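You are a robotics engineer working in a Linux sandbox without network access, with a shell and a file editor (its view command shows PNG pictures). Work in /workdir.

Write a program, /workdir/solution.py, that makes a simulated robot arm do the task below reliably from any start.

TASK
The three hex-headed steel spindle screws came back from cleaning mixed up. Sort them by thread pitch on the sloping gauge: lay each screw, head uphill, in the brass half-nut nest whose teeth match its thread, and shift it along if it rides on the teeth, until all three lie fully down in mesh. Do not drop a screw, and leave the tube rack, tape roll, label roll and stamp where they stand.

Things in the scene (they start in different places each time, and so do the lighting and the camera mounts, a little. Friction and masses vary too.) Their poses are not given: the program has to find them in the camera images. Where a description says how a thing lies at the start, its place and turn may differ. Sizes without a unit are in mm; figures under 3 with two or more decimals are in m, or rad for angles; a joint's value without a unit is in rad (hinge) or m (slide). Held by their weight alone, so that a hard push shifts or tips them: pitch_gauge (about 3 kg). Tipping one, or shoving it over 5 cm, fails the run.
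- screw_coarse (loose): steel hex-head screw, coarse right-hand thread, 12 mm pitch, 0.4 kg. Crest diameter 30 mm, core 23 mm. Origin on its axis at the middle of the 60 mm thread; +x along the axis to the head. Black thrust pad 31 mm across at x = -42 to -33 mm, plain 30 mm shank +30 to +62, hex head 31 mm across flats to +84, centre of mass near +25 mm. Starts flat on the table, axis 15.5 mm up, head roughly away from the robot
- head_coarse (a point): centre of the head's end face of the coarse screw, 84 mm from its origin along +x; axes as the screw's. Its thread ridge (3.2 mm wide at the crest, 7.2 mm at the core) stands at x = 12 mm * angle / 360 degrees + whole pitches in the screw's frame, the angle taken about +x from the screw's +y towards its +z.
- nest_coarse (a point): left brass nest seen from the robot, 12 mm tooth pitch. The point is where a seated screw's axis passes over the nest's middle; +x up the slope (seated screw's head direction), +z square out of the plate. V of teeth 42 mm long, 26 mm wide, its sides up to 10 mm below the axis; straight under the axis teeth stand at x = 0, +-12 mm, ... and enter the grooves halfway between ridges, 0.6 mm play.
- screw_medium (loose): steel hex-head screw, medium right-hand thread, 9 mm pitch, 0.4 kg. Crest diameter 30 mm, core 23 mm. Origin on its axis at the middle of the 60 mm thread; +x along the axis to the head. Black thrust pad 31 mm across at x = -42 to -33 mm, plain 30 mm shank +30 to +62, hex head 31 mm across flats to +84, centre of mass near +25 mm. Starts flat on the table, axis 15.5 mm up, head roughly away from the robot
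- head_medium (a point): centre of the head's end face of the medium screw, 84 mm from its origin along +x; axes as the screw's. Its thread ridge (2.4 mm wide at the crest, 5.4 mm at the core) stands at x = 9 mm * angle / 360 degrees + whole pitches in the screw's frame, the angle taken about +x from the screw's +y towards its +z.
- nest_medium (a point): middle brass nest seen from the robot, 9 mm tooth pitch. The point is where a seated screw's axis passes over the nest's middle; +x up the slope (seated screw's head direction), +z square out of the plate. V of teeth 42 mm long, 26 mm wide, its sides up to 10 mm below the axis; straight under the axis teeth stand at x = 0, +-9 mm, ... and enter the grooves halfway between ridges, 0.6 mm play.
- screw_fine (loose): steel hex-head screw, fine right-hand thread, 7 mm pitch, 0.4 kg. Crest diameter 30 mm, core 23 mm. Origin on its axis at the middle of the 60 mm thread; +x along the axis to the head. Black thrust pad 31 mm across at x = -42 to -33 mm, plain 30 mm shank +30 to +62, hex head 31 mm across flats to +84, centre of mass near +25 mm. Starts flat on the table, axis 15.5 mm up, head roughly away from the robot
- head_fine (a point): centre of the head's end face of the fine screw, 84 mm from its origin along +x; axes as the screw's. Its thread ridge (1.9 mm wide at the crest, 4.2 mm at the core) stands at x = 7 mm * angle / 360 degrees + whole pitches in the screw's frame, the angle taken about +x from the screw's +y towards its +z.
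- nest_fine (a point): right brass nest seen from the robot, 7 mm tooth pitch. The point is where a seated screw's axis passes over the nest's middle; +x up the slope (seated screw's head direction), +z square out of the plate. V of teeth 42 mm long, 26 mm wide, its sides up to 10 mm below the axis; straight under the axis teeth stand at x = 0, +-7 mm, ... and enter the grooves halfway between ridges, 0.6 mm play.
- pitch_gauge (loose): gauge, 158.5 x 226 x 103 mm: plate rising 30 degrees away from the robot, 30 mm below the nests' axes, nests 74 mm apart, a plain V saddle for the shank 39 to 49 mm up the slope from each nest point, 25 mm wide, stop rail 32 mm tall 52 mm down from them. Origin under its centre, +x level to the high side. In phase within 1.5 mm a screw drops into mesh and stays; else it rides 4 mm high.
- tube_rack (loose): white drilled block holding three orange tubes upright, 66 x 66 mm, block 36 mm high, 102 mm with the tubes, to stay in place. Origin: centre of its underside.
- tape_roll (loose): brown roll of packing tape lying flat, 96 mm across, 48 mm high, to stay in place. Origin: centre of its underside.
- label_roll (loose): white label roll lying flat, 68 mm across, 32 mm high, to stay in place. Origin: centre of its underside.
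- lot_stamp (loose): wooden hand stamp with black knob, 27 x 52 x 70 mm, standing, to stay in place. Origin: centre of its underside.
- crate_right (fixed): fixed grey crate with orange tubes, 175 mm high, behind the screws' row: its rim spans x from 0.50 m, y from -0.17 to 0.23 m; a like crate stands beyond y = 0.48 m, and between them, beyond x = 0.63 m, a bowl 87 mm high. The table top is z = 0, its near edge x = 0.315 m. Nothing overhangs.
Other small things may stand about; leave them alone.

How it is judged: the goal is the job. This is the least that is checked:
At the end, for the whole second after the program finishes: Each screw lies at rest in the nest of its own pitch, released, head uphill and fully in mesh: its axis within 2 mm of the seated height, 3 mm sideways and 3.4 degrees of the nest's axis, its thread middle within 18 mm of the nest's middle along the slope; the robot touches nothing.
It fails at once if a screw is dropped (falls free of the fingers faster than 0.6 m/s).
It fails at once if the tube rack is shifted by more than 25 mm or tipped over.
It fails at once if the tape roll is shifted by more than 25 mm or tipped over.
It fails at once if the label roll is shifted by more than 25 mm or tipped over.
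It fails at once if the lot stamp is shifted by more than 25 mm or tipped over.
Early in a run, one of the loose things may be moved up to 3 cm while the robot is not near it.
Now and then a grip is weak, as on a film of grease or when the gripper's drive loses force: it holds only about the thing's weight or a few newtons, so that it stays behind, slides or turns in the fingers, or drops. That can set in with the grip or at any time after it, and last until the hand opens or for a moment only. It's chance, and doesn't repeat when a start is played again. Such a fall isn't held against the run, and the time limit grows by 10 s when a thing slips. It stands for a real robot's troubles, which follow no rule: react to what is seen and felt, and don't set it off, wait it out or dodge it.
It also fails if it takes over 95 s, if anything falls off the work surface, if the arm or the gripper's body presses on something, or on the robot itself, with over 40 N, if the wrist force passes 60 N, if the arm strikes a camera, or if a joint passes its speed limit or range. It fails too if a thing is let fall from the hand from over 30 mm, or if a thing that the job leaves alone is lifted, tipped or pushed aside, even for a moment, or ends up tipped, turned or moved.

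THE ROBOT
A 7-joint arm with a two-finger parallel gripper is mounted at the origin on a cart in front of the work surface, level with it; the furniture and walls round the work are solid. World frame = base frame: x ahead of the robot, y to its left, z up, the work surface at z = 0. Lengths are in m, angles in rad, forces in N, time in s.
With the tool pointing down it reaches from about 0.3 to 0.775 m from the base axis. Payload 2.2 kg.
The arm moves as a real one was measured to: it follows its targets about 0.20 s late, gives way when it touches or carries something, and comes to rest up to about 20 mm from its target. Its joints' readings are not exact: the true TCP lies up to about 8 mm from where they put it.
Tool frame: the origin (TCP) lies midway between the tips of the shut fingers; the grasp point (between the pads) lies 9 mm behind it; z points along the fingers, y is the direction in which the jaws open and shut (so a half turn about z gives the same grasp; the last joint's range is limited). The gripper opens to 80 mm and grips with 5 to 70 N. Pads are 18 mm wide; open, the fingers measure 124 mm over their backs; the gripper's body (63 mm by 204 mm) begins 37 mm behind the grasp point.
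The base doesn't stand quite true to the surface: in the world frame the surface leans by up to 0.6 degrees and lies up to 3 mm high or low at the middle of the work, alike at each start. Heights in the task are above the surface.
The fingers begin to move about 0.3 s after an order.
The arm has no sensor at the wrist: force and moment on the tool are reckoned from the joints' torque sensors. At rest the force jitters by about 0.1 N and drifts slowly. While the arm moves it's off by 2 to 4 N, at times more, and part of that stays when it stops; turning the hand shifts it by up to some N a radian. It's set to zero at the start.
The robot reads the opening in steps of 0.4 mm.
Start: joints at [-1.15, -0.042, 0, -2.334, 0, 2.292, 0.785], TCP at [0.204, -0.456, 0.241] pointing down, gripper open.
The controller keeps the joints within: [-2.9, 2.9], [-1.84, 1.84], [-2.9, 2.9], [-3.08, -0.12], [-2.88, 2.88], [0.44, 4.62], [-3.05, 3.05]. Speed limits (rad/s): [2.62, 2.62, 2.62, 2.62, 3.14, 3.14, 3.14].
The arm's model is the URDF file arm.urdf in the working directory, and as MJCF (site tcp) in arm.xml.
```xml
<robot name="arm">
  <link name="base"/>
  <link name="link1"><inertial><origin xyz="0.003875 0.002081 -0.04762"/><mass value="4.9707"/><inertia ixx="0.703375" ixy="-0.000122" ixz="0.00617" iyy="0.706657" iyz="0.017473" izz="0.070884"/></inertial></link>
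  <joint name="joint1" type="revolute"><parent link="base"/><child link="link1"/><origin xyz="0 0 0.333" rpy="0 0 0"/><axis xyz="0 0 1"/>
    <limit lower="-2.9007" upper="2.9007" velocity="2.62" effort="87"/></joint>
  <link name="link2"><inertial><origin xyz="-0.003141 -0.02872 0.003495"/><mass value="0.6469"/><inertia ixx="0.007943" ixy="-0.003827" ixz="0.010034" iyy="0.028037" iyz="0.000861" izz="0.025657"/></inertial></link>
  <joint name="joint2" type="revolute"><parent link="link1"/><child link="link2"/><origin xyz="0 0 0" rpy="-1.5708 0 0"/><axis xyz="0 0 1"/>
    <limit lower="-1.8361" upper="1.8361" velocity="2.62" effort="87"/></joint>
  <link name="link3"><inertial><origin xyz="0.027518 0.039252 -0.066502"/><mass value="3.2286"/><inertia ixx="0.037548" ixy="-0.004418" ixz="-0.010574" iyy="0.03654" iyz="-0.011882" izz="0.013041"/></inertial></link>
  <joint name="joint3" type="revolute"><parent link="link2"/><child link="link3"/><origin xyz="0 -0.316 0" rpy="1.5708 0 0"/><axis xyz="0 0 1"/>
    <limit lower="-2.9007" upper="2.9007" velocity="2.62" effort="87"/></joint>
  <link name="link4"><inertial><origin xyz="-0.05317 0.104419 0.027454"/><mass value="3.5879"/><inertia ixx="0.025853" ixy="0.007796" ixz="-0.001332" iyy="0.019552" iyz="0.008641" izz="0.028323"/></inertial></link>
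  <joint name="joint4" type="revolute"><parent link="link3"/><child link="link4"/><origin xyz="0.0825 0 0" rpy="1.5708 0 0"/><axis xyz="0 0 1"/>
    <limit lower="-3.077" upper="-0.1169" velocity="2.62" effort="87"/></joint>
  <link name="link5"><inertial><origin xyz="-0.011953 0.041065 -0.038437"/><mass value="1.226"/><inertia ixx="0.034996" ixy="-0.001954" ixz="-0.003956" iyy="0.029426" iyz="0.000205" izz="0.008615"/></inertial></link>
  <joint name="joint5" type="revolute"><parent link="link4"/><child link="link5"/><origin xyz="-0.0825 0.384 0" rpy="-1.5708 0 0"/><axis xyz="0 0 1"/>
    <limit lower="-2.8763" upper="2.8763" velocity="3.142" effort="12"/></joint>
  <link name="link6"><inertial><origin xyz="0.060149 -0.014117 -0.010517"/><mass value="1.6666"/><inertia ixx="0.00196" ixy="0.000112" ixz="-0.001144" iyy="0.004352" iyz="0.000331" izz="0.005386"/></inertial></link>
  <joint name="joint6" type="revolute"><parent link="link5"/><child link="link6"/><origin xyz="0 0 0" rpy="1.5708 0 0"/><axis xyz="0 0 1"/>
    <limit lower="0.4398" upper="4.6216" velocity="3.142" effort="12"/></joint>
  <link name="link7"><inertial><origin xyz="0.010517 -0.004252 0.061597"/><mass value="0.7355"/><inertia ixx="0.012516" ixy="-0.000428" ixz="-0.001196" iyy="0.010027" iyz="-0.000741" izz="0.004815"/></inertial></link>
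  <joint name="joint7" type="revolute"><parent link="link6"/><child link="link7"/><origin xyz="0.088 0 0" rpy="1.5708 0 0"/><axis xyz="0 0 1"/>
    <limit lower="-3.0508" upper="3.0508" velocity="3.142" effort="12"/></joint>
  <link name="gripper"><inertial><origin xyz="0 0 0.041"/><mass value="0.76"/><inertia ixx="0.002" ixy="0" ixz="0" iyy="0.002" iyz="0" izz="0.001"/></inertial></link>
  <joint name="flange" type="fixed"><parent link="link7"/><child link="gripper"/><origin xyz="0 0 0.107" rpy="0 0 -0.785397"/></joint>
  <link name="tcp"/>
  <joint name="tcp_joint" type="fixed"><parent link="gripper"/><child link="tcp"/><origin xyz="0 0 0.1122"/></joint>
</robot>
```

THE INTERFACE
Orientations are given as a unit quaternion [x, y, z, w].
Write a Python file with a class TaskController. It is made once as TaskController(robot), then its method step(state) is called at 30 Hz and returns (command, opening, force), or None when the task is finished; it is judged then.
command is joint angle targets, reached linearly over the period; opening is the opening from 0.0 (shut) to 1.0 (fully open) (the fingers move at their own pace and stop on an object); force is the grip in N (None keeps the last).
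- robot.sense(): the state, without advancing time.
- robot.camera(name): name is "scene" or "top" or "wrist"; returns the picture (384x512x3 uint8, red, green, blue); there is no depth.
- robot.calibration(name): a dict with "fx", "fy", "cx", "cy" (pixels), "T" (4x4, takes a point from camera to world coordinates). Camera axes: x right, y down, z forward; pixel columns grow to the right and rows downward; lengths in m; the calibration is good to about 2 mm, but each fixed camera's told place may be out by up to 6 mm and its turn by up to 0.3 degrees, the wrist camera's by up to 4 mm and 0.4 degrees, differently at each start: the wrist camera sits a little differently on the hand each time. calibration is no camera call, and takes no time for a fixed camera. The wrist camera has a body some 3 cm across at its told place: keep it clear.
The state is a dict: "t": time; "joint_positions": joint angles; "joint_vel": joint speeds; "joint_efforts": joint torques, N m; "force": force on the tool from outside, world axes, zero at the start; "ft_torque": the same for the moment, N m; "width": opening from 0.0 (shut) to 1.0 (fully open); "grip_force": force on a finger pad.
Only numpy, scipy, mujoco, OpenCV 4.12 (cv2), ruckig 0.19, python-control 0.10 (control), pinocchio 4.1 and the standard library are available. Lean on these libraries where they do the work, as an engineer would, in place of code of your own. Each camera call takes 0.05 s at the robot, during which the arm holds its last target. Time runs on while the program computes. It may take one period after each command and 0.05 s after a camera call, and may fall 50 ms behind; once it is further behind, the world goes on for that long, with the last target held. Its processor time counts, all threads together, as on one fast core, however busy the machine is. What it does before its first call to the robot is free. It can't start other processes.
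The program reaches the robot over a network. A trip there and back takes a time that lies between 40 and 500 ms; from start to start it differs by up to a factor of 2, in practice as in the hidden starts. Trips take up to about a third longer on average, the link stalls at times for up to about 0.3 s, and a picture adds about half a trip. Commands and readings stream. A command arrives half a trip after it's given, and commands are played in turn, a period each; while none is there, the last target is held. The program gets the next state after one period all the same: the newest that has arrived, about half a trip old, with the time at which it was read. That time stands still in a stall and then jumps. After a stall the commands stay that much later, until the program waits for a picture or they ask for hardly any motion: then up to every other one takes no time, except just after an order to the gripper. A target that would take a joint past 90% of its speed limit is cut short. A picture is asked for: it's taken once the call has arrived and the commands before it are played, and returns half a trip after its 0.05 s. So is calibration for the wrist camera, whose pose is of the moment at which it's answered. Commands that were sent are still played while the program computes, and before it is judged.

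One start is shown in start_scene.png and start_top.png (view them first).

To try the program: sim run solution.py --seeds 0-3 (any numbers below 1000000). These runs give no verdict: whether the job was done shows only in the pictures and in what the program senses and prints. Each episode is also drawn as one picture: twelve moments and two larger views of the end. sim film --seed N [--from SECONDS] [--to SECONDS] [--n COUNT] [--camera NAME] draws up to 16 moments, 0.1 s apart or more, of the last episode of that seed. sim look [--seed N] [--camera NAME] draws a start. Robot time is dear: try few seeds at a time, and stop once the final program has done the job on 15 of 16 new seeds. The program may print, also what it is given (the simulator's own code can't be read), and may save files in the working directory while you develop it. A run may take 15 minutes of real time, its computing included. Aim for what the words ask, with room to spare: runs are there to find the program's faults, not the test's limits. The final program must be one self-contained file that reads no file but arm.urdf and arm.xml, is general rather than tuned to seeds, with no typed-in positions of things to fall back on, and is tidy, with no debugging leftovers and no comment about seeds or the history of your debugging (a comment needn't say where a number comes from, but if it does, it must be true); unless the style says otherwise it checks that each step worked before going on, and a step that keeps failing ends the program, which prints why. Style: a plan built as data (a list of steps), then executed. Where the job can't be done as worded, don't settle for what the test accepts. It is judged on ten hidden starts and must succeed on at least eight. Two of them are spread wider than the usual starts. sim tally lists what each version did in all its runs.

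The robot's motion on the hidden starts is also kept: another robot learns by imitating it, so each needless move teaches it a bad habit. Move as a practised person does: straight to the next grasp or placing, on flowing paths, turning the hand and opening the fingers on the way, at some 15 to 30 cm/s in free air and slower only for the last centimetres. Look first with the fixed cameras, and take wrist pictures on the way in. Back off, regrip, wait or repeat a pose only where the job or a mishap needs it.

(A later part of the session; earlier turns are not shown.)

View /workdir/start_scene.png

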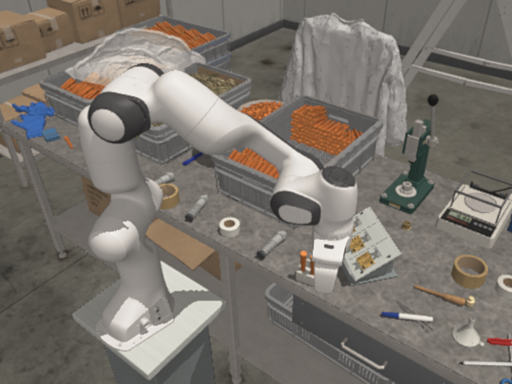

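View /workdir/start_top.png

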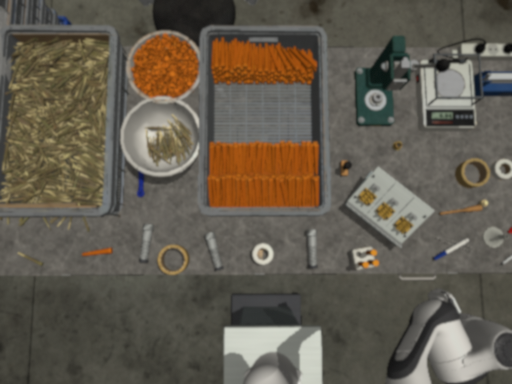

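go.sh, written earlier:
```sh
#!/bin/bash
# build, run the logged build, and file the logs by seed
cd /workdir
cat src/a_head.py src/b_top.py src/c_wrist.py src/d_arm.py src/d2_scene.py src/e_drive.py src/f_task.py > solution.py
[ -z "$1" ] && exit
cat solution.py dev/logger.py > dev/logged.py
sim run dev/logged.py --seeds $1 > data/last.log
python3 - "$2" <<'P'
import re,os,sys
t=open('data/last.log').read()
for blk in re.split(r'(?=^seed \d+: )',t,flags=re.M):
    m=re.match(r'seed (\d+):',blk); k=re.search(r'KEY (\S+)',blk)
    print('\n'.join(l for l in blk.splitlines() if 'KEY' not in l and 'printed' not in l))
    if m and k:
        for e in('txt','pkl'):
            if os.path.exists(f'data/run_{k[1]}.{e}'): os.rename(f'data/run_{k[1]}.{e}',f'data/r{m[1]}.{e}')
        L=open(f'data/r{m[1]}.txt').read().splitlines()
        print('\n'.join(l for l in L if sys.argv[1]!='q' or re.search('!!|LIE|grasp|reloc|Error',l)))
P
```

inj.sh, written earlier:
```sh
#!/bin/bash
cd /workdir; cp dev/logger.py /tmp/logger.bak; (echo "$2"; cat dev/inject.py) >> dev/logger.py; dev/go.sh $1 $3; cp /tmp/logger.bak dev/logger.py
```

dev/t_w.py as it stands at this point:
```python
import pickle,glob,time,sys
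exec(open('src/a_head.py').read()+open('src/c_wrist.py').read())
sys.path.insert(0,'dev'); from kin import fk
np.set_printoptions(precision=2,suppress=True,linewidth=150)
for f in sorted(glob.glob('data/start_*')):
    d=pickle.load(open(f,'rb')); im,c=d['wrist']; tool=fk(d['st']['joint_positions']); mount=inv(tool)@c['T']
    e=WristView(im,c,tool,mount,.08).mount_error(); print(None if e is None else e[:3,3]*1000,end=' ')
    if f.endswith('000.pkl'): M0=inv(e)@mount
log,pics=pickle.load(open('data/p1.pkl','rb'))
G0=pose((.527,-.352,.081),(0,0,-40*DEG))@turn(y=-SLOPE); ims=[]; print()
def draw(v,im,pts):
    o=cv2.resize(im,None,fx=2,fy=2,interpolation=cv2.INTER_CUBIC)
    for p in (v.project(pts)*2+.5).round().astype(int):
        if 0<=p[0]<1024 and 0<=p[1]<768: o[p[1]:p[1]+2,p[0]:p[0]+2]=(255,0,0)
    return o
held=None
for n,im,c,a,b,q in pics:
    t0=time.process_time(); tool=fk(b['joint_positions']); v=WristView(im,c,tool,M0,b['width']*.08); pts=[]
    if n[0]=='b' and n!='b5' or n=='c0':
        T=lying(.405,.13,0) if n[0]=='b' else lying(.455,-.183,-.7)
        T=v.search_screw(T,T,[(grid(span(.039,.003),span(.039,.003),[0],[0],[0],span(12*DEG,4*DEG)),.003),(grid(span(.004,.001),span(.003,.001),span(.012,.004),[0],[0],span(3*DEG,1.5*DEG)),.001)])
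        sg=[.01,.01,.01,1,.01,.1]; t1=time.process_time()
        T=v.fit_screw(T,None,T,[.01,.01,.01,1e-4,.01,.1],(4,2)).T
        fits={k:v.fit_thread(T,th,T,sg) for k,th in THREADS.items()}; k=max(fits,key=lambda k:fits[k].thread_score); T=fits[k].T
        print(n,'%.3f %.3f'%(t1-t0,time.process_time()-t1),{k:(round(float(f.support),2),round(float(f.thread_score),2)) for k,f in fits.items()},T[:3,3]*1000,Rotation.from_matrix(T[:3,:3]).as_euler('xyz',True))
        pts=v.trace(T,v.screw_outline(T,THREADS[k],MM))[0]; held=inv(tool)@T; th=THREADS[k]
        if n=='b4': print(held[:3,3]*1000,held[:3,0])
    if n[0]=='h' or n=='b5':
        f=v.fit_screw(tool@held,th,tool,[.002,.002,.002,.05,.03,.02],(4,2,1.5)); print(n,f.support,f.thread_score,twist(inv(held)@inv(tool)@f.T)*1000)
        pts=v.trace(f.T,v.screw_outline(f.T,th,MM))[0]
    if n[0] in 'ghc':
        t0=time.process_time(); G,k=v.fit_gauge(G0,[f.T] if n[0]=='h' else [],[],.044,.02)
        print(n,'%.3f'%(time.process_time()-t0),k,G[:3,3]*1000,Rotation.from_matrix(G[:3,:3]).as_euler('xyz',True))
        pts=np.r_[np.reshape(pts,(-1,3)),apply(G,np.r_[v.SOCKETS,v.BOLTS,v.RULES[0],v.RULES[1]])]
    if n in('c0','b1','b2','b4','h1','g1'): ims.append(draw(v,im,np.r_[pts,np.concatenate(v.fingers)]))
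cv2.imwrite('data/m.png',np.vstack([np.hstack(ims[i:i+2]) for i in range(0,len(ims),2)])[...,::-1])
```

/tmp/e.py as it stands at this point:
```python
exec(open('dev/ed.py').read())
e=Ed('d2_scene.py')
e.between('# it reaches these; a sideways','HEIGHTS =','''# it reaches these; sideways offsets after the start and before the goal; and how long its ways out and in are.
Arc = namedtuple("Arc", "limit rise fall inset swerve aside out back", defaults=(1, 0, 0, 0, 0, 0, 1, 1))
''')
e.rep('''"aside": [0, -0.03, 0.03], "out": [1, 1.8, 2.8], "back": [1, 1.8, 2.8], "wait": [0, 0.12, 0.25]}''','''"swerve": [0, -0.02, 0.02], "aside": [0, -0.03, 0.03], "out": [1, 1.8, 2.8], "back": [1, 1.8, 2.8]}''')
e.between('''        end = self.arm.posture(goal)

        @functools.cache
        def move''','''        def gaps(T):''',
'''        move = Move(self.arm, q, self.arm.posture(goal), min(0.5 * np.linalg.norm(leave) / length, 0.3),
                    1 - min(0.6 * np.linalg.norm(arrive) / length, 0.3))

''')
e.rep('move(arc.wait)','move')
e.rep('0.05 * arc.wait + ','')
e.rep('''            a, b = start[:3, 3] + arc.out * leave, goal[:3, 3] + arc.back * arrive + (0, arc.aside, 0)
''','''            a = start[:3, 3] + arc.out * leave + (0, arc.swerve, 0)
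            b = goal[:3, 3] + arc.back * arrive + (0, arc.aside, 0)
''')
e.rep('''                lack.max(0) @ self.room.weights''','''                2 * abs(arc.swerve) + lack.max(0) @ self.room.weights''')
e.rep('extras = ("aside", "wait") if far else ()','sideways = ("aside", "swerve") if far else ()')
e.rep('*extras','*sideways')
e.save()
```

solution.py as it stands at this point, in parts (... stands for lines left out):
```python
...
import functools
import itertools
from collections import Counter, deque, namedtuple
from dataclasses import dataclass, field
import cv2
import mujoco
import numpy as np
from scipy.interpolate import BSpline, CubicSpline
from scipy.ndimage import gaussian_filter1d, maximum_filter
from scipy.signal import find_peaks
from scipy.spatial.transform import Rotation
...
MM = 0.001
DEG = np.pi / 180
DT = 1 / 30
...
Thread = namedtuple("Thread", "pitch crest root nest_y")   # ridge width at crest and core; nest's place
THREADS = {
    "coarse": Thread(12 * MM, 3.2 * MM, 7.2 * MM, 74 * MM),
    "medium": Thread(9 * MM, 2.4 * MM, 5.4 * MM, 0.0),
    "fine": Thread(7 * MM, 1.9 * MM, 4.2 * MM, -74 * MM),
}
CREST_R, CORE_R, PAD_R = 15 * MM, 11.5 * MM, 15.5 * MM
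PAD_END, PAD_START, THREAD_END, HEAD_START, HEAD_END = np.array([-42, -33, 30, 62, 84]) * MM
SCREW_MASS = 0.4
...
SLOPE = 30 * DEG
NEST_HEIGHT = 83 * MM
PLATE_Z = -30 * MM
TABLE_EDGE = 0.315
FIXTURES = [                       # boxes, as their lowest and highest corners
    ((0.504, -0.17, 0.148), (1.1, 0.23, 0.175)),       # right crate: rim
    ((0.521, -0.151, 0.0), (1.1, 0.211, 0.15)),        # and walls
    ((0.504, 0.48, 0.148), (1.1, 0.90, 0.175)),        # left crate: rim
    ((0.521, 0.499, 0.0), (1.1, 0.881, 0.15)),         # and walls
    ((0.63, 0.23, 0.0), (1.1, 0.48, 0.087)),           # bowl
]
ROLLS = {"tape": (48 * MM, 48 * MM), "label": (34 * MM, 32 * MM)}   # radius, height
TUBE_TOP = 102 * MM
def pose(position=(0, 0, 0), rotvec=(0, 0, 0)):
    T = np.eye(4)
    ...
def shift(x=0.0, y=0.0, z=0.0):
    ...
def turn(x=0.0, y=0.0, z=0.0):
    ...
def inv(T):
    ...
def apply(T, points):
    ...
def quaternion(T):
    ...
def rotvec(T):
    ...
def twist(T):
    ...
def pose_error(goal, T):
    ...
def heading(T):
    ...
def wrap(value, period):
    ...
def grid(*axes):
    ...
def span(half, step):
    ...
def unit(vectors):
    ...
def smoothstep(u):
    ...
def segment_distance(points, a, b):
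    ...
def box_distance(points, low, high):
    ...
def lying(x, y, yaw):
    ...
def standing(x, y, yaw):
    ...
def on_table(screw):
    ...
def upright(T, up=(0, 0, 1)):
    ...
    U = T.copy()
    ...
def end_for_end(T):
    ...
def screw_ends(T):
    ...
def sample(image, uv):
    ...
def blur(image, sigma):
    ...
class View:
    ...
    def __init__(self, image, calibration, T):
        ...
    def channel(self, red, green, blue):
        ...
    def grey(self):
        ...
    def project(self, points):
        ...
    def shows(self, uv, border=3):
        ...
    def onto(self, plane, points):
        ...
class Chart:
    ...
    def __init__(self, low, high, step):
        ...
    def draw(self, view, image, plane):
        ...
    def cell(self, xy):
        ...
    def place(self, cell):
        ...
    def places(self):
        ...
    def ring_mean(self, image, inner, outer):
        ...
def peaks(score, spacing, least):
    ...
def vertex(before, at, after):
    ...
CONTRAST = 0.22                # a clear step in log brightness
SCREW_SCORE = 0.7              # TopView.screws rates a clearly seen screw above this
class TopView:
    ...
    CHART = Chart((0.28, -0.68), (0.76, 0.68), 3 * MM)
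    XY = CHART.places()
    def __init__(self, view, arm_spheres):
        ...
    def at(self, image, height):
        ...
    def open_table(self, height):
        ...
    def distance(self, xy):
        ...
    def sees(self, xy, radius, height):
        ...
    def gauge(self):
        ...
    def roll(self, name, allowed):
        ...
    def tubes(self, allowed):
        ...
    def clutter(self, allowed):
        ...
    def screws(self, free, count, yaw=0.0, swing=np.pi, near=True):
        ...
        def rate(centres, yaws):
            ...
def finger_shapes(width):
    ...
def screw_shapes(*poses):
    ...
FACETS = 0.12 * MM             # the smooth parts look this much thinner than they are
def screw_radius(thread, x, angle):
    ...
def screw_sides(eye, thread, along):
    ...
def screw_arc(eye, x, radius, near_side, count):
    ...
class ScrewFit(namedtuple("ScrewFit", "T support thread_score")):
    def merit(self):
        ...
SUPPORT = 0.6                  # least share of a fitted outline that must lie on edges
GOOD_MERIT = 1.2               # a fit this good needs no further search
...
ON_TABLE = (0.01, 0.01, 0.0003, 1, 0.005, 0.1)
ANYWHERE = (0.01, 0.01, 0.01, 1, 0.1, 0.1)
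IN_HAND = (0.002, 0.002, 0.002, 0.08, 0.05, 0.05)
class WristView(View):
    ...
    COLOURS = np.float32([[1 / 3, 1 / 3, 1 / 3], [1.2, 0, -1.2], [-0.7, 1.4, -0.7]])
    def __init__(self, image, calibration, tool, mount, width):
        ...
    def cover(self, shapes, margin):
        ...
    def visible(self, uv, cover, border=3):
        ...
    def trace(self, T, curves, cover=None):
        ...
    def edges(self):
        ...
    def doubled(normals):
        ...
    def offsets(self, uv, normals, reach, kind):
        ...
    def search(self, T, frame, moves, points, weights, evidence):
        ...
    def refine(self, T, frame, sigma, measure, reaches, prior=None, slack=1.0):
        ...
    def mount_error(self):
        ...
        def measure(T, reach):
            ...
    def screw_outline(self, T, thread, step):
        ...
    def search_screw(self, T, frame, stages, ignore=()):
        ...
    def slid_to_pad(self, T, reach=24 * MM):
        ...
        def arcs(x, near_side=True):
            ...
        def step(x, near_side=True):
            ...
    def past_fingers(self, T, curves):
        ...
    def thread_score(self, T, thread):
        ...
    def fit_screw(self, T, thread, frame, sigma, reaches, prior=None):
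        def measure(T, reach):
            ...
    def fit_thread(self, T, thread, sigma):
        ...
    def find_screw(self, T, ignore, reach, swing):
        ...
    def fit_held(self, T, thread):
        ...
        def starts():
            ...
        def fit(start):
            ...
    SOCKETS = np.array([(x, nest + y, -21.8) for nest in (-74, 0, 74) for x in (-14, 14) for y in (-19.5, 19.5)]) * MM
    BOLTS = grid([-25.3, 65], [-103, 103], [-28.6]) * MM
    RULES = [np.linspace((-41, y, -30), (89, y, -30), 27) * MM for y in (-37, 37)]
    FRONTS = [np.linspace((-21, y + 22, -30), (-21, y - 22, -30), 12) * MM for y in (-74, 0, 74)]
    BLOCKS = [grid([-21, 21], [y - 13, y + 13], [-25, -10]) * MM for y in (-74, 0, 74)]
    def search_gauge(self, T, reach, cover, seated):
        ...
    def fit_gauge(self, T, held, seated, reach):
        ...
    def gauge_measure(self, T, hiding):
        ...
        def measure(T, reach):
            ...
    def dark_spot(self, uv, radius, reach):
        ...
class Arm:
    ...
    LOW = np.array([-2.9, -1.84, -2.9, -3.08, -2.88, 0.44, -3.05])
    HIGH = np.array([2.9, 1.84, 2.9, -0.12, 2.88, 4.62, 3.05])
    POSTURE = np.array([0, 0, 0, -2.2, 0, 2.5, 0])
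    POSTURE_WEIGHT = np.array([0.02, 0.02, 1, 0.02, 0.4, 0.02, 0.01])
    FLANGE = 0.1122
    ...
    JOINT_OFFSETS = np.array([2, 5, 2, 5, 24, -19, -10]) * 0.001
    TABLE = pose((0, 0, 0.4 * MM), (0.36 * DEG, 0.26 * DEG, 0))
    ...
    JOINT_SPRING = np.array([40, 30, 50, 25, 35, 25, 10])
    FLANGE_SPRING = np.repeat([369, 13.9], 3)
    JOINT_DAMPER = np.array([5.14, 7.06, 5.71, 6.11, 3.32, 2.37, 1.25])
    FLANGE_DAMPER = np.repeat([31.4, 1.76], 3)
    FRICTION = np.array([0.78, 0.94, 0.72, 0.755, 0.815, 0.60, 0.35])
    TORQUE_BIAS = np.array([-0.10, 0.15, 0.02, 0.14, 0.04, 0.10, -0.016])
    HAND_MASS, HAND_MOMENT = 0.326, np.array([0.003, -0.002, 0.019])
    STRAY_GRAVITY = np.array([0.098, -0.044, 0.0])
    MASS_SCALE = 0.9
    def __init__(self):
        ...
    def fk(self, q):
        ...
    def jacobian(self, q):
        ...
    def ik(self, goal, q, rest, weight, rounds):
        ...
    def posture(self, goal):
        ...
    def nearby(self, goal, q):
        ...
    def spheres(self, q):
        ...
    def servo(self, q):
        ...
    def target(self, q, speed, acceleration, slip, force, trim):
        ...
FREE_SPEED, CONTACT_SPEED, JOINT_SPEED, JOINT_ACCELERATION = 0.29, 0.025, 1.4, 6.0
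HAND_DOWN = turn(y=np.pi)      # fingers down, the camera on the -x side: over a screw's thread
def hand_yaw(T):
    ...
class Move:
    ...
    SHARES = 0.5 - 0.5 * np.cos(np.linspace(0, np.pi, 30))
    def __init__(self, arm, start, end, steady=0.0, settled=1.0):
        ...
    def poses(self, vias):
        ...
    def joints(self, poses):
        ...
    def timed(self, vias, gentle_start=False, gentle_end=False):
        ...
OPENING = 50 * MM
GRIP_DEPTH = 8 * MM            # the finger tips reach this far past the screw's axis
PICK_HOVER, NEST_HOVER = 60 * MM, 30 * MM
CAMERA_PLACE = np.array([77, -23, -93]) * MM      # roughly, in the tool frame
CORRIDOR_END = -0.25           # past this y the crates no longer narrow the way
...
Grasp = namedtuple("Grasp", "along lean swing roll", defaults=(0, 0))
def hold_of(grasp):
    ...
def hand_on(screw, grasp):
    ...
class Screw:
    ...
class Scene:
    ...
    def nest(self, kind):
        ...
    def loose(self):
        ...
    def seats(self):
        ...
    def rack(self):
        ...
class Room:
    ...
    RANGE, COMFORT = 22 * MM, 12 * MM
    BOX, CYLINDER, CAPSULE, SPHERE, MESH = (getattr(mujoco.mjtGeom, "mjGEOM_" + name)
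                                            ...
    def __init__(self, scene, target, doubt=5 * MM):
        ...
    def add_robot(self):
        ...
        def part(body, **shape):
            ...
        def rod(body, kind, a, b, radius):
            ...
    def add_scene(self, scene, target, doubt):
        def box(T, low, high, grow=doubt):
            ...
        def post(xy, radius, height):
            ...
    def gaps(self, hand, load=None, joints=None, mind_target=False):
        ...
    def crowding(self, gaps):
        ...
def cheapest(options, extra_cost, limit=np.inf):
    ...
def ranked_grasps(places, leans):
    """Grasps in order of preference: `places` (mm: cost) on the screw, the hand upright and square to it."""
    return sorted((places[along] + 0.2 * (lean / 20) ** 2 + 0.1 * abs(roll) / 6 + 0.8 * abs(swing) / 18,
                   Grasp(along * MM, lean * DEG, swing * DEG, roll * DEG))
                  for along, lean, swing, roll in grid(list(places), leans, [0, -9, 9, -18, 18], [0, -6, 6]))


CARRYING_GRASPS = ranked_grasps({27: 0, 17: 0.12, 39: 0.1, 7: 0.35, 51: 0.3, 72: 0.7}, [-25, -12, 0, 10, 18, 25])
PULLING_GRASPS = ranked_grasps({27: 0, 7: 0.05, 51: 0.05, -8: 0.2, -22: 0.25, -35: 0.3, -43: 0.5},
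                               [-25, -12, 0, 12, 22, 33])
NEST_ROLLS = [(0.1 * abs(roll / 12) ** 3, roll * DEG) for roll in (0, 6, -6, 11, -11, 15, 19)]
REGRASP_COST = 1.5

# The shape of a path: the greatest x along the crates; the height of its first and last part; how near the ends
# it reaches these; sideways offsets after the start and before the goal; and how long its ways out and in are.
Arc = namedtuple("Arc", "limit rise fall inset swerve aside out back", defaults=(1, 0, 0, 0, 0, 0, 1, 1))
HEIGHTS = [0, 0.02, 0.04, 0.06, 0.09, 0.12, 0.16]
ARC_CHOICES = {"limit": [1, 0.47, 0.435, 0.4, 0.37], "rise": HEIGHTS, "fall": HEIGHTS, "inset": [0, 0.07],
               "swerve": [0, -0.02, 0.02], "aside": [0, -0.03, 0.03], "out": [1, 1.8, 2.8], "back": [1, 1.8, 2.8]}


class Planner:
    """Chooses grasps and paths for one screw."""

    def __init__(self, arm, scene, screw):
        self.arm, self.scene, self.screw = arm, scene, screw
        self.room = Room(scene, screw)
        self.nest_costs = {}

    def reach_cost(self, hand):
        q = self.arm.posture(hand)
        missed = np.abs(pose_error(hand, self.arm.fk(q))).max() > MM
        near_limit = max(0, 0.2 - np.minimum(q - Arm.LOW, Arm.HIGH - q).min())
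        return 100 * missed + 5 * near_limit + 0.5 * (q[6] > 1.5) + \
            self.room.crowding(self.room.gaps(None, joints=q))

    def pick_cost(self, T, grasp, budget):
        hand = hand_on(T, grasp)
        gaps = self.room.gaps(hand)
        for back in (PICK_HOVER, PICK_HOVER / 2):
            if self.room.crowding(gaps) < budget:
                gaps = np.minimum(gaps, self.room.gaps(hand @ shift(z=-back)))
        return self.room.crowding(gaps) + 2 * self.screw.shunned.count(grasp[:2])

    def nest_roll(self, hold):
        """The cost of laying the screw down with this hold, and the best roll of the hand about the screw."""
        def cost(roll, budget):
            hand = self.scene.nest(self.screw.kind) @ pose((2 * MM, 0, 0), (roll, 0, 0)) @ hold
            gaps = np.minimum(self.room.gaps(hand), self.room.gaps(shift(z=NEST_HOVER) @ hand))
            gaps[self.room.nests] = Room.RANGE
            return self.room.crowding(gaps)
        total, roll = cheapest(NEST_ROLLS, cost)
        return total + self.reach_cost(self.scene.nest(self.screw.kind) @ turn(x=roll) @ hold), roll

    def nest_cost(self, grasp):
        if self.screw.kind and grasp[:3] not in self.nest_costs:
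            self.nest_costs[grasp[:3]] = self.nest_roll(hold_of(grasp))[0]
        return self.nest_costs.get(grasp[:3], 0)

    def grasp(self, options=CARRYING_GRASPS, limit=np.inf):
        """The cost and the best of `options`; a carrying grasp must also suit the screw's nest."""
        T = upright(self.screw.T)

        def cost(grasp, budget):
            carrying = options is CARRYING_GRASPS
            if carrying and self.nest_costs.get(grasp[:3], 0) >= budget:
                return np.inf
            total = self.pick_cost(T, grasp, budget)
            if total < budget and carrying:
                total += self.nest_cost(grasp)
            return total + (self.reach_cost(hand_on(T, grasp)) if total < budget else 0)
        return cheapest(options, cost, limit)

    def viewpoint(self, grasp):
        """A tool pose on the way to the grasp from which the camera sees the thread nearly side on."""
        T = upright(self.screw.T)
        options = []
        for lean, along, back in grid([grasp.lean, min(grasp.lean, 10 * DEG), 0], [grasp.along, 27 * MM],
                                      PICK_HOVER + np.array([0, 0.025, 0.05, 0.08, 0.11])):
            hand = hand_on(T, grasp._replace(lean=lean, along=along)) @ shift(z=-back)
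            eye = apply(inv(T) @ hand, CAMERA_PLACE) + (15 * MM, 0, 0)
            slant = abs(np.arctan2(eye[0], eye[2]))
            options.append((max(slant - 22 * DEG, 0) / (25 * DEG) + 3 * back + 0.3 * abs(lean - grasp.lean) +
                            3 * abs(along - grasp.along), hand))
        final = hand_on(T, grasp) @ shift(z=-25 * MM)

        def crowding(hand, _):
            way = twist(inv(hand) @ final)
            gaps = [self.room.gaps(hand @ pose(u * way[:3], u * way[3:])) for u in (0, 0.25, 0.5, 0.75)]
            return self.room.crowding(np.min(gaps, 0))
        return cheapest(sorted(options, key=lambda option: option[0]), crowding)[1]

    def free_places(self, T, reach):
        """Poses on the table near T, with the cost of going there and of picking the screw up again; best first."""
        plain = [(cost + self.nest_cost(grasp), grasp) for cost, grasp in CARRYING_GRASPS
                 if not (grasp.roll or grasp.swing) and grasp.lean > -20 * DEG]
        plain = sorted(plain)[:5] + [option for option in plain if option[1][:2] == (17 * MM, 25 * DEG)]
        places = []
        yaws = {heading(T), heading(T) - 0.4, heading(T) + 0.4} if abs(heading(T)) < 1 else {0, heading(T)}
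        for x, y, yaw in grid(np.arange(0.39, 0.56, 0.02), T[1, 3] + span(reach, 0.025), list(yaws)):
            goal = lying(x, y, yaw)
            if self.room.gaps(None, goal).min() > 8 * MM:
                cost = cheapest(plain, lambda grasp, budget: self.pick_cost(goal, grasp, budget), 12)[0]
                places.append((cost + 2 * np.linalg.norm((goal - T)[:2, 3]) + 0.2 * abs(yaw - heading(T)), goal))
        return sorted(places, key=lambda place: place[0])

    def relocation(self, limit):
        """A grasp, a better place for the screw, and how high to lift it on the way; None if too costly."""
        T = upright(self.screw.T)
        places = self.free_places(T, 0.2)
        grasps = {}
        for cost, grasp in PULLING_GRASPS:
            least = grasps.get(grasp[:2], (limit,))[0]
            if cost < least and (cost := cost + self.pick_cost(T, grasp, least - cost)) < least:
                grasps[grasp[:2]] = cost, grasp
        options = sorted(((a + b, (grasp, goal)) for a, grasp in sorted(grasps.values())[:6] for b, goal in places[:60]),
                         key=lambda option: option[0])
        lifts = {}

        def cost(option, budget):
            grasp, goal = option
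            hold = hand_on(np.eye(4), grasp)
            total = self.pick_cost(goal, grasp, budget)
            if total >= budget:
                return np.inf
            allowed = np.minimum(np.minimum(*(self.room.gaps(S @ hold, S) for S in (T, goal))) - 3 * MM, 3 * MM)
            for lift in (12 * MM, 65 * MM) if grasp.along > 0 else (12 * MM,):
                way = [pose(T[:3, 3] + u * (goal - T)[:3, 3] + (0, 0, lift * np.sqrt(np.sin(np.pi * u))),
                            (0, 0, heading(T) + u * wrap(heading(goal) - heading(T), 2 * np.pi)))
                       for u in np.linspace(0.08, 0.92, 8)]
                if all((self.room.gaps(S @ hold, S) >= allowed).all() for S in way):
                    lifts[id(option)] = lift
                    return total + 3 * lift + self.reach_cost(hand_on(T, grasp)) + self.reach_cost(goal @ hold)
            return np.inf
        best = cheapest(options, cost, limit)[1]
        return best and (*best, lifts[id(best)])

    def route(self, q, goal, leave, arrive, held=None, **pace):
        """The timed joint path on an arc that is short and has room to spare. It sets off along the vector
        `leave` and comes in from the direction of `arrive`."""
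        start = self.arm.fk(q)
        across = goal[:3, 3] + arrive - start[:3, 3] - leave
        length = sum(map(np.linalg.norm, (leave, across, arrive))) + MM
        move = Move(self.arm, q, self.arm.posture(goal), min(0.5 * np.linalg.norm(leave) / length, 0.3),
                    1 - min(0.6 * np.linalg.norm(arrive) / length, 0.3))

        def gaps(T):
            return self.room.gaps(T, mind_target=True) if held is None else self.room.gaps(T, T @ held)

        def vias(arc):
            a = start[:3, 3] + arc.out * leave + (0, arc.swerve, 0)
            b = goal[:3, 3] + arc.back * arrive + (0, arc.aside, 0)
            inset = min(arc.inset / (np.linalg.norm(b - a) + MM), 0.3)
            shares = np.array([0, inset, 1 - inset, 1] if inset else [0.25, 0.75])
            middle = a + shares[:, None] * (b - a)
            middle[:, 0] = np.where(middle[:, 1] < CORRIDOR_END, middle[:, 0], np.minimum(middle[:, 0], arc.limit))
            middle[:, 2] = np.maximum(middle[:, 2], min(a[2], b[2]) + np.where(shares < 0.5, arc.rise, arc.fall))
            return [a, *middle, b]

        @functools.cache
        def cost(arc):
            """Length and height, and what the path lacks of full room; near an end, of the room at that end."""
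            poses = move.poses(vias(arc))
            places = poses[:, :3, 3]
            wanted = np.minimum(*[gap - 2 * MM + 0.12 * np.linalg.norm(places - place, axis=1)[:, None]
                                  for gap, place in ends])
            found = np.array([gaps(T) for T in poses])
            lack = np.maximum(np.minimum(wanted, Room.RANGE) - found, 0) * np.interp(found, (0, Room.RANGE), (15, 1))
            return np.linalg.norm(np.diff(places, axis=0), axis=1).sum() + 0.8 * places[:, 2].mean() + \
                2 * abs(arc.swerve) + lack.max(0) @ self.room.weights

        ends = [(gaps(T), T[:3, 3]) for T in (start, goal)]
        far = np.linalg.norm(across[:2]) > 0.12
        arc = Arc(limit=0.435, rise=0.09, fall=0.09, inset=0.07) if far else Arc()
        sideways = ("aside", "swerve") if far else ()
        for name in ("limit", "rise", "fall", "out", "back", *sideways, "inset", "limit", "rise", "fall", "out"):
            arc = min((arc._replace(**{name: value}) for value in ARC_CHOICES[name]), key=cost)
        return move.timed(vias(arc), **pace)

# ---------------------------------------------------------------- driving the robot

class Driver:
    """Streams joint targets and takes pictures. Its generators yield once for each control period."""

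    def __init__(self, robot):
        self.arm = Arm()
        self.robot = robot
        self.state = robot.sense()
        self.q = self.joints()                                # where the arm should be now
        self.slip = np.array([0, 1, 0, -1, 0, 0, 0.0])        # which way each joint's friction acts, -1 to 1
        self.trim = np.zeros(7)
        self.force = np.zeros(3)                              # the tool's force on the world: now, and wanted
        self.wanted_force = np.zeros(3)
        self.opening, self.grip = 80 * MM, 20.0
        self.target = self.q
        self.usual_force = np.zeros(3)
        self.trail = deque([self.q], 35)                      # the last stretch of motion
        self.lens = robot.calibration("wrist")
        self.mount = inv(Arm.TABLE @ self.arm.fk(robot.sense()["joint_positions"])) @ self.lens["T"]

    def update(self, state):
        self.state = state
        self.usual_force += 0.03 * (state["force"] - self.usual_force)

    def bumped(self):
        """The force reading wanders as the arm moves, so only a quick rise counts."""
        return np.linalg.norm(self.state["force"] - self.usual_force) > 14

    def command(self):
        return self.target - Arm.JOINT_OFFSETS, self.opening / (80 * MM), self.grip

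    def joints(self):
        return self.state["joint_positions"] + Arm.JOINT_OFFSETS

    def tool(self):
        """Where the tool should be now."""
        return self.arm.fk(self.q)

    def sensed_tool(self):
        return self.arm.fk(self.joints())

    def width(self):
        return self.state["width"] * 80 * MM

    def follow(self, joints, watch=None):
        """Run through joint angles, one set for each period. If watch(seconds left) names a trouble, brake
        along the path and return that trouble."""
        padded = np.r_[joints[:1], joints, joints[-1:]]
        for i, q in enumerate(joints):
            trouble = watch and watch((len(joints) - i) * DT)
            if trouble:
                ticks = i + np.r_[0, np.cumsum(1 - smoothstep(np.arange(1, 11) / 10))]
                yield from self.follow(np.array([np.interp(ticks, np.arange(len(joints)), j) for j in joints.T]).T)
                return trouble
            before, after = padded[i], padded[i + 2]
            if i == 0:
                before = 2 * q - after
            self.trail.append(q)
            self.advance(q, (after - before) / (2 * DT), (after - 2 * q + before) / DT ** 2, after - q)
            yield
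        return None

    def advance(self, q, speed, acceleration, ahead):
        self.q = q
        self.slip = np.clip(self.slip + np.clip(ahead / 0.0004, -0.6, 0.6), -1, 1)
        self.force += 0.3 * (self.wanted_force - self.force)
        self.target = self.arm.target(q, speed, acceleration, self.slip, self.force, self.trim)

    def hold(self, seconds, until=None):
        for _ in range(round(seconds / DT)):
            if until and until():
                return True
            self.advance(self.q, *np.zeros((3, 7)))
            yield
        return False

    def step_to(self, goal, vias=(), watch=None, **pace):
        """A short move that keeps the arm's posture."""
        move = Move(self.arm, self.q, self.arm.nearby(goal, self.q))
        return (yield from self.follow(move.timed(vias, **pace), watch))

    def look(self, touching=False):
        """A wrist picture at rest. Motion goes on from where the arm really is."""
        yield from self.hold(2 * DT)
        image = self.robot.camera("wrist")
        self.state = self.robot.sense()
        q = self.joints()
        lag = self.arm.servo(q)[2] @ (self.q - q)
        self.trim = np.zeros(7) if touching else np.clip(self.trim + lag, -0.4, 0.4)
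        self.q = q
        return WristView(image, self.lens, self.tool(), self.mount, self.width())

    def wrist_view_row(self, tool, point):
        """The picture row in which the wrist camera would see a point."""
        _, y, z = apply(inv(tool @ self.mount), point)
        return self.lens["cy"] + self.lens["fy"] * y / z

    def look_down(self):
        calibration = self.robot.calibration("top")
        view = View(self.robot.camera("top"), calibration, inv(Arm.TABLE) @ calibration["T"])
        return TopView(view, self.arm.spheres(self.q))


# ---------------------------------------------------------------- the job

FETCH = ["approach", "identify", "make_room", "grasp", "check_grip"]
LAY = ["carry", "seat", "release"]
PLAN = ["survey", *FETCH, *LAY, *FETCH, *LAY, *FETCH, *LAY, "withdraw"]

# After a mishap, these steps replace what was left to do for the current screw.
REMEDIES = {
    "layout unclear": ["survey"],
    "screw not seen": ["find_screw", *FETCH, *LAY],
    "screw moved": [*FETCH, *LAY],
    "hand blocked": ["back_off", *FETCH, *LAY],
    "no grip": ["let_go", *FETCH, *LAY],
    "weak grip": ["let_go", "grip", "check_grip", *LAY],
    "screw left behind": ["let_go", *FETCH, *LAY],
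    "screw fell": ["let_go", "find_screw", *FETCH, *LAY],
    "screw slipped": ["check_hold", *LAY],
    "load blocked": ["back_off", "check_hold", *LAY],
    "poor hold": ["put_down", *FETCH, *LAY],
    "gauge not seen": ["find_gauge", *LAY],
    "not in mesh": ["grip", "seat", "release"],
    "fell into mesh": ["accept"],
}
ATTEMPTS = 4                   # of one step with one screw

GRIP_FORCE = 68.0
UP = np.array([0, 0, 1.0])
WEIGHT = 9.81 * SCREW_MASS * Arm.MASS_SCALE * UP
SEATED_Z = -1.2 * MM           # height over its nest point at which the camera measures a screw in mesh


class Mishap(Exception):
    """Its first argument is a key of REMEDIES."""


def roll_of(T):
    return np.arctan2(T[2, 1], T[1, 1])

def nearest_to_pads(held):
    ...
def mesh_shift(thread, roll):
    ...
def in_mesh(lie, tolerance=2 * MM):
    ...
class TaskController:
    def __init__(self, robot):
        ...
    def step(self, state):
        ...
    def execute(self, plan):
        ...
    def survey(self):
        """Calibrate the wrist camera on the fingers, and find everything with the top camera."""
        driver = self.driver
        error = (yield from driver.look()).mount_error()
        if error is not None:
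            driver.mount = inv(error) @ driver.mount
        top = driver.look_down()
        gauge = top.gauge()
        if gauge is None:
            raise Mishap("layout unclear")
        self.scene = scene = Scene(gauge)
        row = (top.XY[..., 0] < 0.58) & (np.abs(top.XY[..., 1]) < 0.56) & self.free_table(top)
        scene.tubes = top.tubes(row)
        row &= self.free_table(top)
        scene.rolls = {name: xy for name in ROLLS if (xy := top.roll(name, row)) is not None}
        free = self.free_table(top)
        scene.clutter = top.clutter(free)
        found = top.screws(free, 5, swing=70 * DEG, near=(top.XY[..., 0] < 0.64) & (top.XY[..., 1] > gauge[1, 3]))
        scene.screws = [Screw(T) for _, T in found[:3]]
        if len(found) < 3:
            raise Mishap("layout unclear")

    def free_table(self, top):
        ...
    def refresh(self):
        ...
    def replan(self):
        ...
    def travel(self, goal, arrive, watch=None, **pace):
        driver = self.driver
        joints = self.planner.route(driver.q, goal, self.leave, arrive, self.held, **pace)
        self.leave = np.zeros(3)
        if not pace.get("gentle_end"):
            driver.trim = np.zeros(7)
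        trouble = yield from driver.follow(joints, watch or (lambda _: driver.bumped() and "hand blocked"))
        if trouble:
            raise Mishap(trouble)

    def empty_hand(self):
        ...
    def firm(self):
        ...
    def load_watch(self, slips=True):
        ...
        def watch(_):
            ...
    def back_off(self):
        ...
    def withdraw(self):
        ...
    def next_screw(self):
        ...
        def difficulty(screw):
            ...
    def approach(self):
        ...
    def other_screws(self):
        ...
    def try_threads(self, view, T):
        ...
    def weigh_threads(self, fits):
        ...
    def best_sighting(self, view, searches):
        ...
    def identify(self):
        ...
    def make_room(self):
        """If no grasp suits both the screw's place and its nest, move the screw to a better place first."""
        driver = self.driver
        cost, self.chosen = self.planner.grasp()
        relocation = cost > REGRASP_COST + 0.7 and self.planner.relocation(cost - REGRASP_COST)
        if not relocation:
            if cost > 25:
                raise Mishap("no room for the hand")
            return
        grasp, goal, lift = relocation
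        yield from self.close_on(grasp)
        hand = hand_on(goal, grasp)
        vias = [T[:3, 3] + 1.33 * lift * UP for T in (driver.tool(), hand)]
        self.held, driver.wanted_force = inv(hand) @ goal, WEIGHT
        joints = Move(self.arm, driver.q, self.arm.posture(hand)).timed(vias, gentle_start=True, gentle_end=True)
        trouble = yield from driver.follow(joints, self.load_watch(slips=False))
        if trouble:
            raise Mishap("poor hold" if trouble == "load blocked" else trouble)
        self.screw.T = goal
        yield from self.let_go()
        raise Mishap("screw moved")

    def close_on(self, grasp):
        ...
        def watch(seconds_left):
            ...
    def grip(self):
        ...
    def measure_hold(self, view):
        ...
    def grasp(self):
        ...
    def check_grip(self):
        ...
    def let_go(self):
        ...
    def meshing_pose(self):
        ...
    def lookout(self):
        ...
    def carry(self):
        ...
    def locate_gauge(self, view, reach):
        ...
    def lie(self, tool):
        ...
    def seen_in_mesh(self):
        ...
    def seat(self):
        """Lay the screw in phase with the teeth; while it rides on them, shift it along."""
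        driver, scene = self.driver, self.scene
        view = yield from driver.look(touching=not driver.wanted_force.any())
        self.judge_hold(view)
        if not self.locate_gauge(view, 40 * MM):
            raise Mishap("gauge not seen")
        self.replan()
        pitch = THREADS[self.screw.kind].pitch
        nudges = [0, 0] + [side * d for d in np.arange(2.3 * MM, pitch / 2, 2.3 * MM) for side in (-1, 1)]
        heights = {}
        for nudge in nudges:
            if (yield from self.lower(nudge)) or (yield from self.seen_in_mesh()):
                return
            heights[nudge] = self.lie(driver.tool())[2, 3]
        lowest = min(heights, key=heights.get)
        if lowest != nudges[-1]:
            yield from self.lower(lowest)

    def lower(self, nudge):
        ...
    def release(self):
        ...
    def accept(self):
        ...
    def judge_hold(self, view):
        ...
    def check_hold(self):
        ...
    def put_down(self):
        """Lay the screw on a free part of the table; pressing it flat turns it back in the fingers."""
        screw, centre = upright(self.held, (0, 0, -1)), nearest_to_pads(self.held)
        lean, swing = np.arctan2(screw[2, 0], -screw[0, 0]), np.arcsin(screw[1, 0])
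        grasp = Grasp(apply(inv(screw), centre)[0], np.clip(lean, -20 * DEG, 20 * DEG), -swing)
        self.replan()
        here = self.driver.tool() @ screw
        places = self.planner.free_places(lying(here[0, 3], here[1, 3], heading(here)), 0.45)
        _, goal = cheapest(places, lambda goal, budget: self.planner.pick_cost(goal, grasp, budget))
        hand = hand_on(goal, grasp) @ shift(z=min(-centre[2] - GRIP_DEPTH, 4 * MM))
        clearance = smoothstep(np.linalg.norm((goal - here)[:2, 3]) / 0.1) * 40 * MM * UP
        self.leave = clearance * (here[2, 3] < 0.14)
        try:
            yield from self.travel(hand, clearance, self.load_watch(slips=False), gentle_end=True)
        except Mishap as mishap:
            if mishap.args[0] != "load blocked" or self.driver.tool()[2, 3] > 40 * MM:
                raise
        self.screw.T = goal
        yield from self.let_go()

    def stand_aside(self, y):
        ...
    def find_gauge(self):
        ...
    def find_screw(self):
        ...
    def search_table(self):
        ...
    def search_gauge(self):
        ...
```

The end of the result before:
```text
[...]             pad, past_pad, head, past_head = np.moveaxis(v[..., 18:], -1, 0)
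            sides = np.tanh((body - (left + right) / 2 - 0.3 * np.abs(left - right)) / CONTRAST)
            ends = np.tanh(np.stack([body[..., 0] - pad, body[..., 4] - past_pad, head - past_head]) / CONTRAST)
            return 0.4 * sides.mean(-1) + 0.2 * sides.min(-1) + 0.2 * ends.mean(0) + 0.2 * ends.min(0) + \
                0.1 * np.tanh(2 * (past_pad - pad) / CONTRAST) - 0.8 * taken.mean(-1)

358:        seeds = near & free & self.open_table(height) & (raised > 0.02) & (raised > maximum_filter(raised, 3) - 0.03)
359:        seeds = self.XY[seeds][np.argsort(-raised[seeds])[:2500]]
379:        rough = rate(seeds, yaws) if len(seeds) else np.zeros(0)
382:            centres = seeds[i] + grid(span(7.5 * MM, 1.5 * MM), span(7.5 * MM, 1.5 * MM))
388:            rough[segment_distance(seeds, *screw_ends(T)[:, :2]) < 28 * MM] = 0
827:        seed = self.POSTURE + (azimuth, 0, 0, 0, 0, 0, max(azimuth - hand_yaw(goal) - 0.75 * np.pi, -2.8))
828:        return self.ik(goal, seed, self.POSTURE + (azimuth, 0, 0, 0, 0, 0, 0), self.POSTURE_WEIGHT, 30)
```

```bash
cd /workdir && cat > /tmp/e.py <<'EOF'
exec(open('dev/ed.py').read())
e=Ed('b_top.py'); e.rep('seeds','starts'); e.s=e.s.rstrip('\n')+'\n\n'; e.save()
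e=Ed('d_arm.py'); e.rep('seed','guess'); e.save()
e=Ed('c_wrist.py'); e.s=e.s.rstrip('\n')+'\n\n'; e.save()
e=Ed('d2_scene.py'); e.s=e.s.rstrip('\n')+'\n\n'
e.rep('''        options = sorted(((a + b, (grasp, goal)) for a, grasp in sorted(grasps.values())[:6] for b, goal in places[:60]),
                         key=lambda option: option[0])''','''        options = [(a + b, (grasp, goal)) for a, grasp in sorted(grasps.values())[:6] for b, goal in places[:60]]
        options.sort(key=lambda option: option[0])''')
e.rep('def cost(roll, budget):','def cost(roll, _):')
e.save()
e=Ed('f_task.py')
e.rep('''        driver, scene = self.driver, self.scene
        view = yield from driver.look(touching=not''','''        driver = self.driver
        view = yield from driver.look(touching=not''')
e.rep('''        hand = hand_on(goal, grasp) @ shift(z=min(''','''        if goal is None:
            raise Mishap("no free place on the table")
        hand = hand_on(goal, grasp) @ shift(z=min(''')
e.rep('''# After a mishap, these steps replace what was left to do for the current screw.''','''# When a step does not end as planned, these steps replace what was left to do for the current screw.
# Any other reason ends the program.''')
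e.rep('"screw moved"','"screw moved clear"')
e.rep('''"""Its first argument is a key of REMEDIES."""''','''"""A step did not end as planned; the argument says why."""''')
e.save()
EOF
python3 /tmp/e.py; dev/go.sh; awk 'length>120' solution.py; cat dev/inj.sh; ls dev; cat dev/inject.py 2>/dev/null; cat dev/logger.py
```

```text
#!/bin/bash
cd /workdir; cp dev/logger.py /tmp/logger.bak; (echo "$2"; cat dev/inject.py) >> dev/logger.py; dev/go.sh $1 $3; cp /tmp/logger.bak dev/logger.py
ba.py
cal.py
cal2.py
ed.py
go.sh
id1.py
id2.py
id3.py
id4.py
inj.sh
inject.py
kin.py
layouts.py
logged.py
logger.py
pl.py
plot.py
probe0.py
probe1.py
probe2.py
probe3.py
probe3_tail.py
replay.py
scenes.py
show.py
sol_v4.py
t_g.py
t_g2.py
t_h.py
t_id.py
t_n2.py
t_nest.py
t_p3.py
t_plan.py
t_plan1.py
t_res.py
t_slip.py
t_top.py
t_tune.py
t_w.py
t_z.py
t_zoom.py

# ---- fault injection (development only)
_Logged=TaskController
_mesh=mesh_shift
class TaskController(_Logged):
    weak=False; count=Counter(); last=None; t0=0; fired=set()
    def meshing_pose(s):
        T=super().meshing_pose()
        return shift(*PHASE.get(len(s.scene.seats()),0)*THREADS[s.screw.kind].pitch*s.scene.gauge[:3,0])@T
    def step(s,st):
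        r=super().step(st)
        if r is None: return r
        if STEP[0]!=s.last: s.last=STEP[0]; s.t0=st['t']
        key=(len(s.scene.seats()) if s.scene else 0,STEP[0])
        if key in WEAK and key not in s.fired and (st['t']-s.t0>WEAK[key][0] if abs(WEAK[key][0])>.3 or WEAK[key][0]<=0 else np.linalg.norm((s.lie(s.driver.sensed_tool()))[:3,3])<WEAK[key][0]): s.fired.add(key); s.weak=WEAK[key]; P('   INJECT',st['t'],key)
        if s.weak:
            if r[1]>.1: s.weak=False
            elif s.weak[1]: return r[0],r[1],s.weak[1]
            else:
                s.n=getattr(s,'n',0)+1
                if s.n>9: s.n=0; s.weak=False
                return r[0],.55,r[2]
        return r

# ======== development logging ========
import pickle, time, traceback, os
np.set_printoptions(precision=1,suppress=True,linewidth=200)
LOG={'pics':[],'ticks':[],'tops':[]}
def _wrap(cls,name,after):
    f=getattr(cls,name)
    def g(self,*a,**k):
        t=time.process_time(); r=f(self,*a,**k); after(self,a,r,time.process_time()-t); return r
    setattr(cls,name,g)
def _wv(s,a,r,dt): s.rec={'args':a,'t':C.driver.state['t'] if C else 0,'fits':[],'step':STEP[0],'q':C.driver.q.copy()}; LOG['pics'].append(s.rec)
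_wrap(WristView,'__init__',_wv)
_wrap(Driver,'look_down',lambda s,a,r,dt:LOG['tops'].append((s.state['t'],np.exp(r.view.log).round().astype(np.int16)-8,r.view.K,r.view.T,s.q.copy())))
def _fit(n):
    def h(s,a,r,dt):
        th=a[1] if len(a)>1 and isinstance(a[1],Thread) else None
        s.rec['fits'].append((n,a[0],tuple(th) if th else None,tuple(r)))
        extra=''
        if n=='fit_held': extra=' d %s'%(twist(inv(s.tool@shift(z=-.007))@r.T@inv(a[0])@s.tool@shift(z=-.007))*[1e3,1e3,1e3,57,57,57])
        if n=='find_screw': extra=' d %s'%(twist(inv(a[0])@r.T)*[1e3,1e3,1e3,57,57,57])
        if n=='fit_thread': extra=' roll %.0f'%(roll_of(inv(upright(r.T))@r.T)/DEG)
        P('     %s %s sup %.2f thr %.2f%s cpu %.2f'%(n,th and round(th.pitch*1000),r.support,r.thread_score,extra,dt))
    return h
_wrap(WristView,'find_screw',lambda s,a,r,dt:s.rec.setdefault('finds',[]).append((a,r)) or P('     find d',twist(inv(a[0])@r)*[1e3,1e3,1e3,57,57,57],'cpu %.2f'%dt))
for n in('fit_thread','fit_held'): _wrap(WristView,n,_fit(n))
def _g(s,a,r,dt): s.rec['fits'].append(('gauge',a,None,(a[0] if r is None else r,0))); P('     gauge %s cpu %.2f'%('NONE' if r is None else twist(inv(a[0])@r)*[1e3,1e3,1e3,57,57,57],dt))
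_wrap(WristView,'fit_gauge',_g)
_G=lambda g:None if g is None else (round(g.along*1000),*[round(x/DEG) for x in g[1:]])
_wrap(Planner,'relocation',lambda s,a,r,dt:P('     reloc',r and (_G(r[0]),r[1][:2,3]*1000,round(heading(r[1])/DEG),r[2]),'cpu %.2f'%dt))
C=None; STEP=['']; LINES=[]
def P(*a): LINES.append(' '.join(map(str,a)))
def print(*a): P('!!',*a)
_Base=TaskController
class TaskController(_Base):
    def __init__(s,robot):
        global C; C=s
        for n in set(PLAN+sum(REMEDIES.values(),[])):
            if n not in('grip','accept'): setattr(s,n,s._named(n,getattr(s,n)))
        super().__init__(robot); s.key='%.5f'%robot.calibration('top')['T'][0,3]
    def _named(s,n,f):
        def g(*a,**k):
            STEP[0]=n; d=s.driver
            P('%5.1f %s w %.1f F %.0f'%(d.state['t'],n,d.width()*1000,d.state['grip_force']),(_G(s.chosen),s.screw.kind,s.screw.T[:2,3]*1000) if n=='grasp' else '')
            return f(*a,**k)
        return g
    def show(s,tag,lie):
        th=THREADS[s.screw.kind]
        P('     LIE',tag,s.screw.kind,in_mesh(lie),lie[:3,3]*1000,'ang',lie[1:3,0]/DEG,'phase err %.1f'%(wrap(lie[0,3]-mesh_shift(th,roll_of(lie)),th.pitch)*1000))
    def seen_in_mesh(s):
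        s.show('felt',s.lie(s.driver.sensed_tool()))
        r=yield from super().seen_in_mesh(); s.show('seen',s.lie(s.driver.tool())); return r
    def step(s,st):
        try: r=super().step(st)
        except Exception: P(traceback.format_exc()); r=None
        d=s.driver; LOG['ticks'].append((st,d.target.copy(),d.q.copy(),d.opening,STEP[0]))
        if r is None or len(LOG['ticks'])%30==0: open(f'data/run_{s.key}.txt','w').write('\n'.join(LINES)+'\n')
        if r is None or SAVE_OFTEN and len(LOG['ticks'])%150==0: pickle.dump(LOG,open(f'data/run_{s.key}.pkl','wb'))
        if len(LOG['ticks'])==1: __import__('builtins').print('KEY',s.key)
        return r
SAVE_OFTEN=True
```

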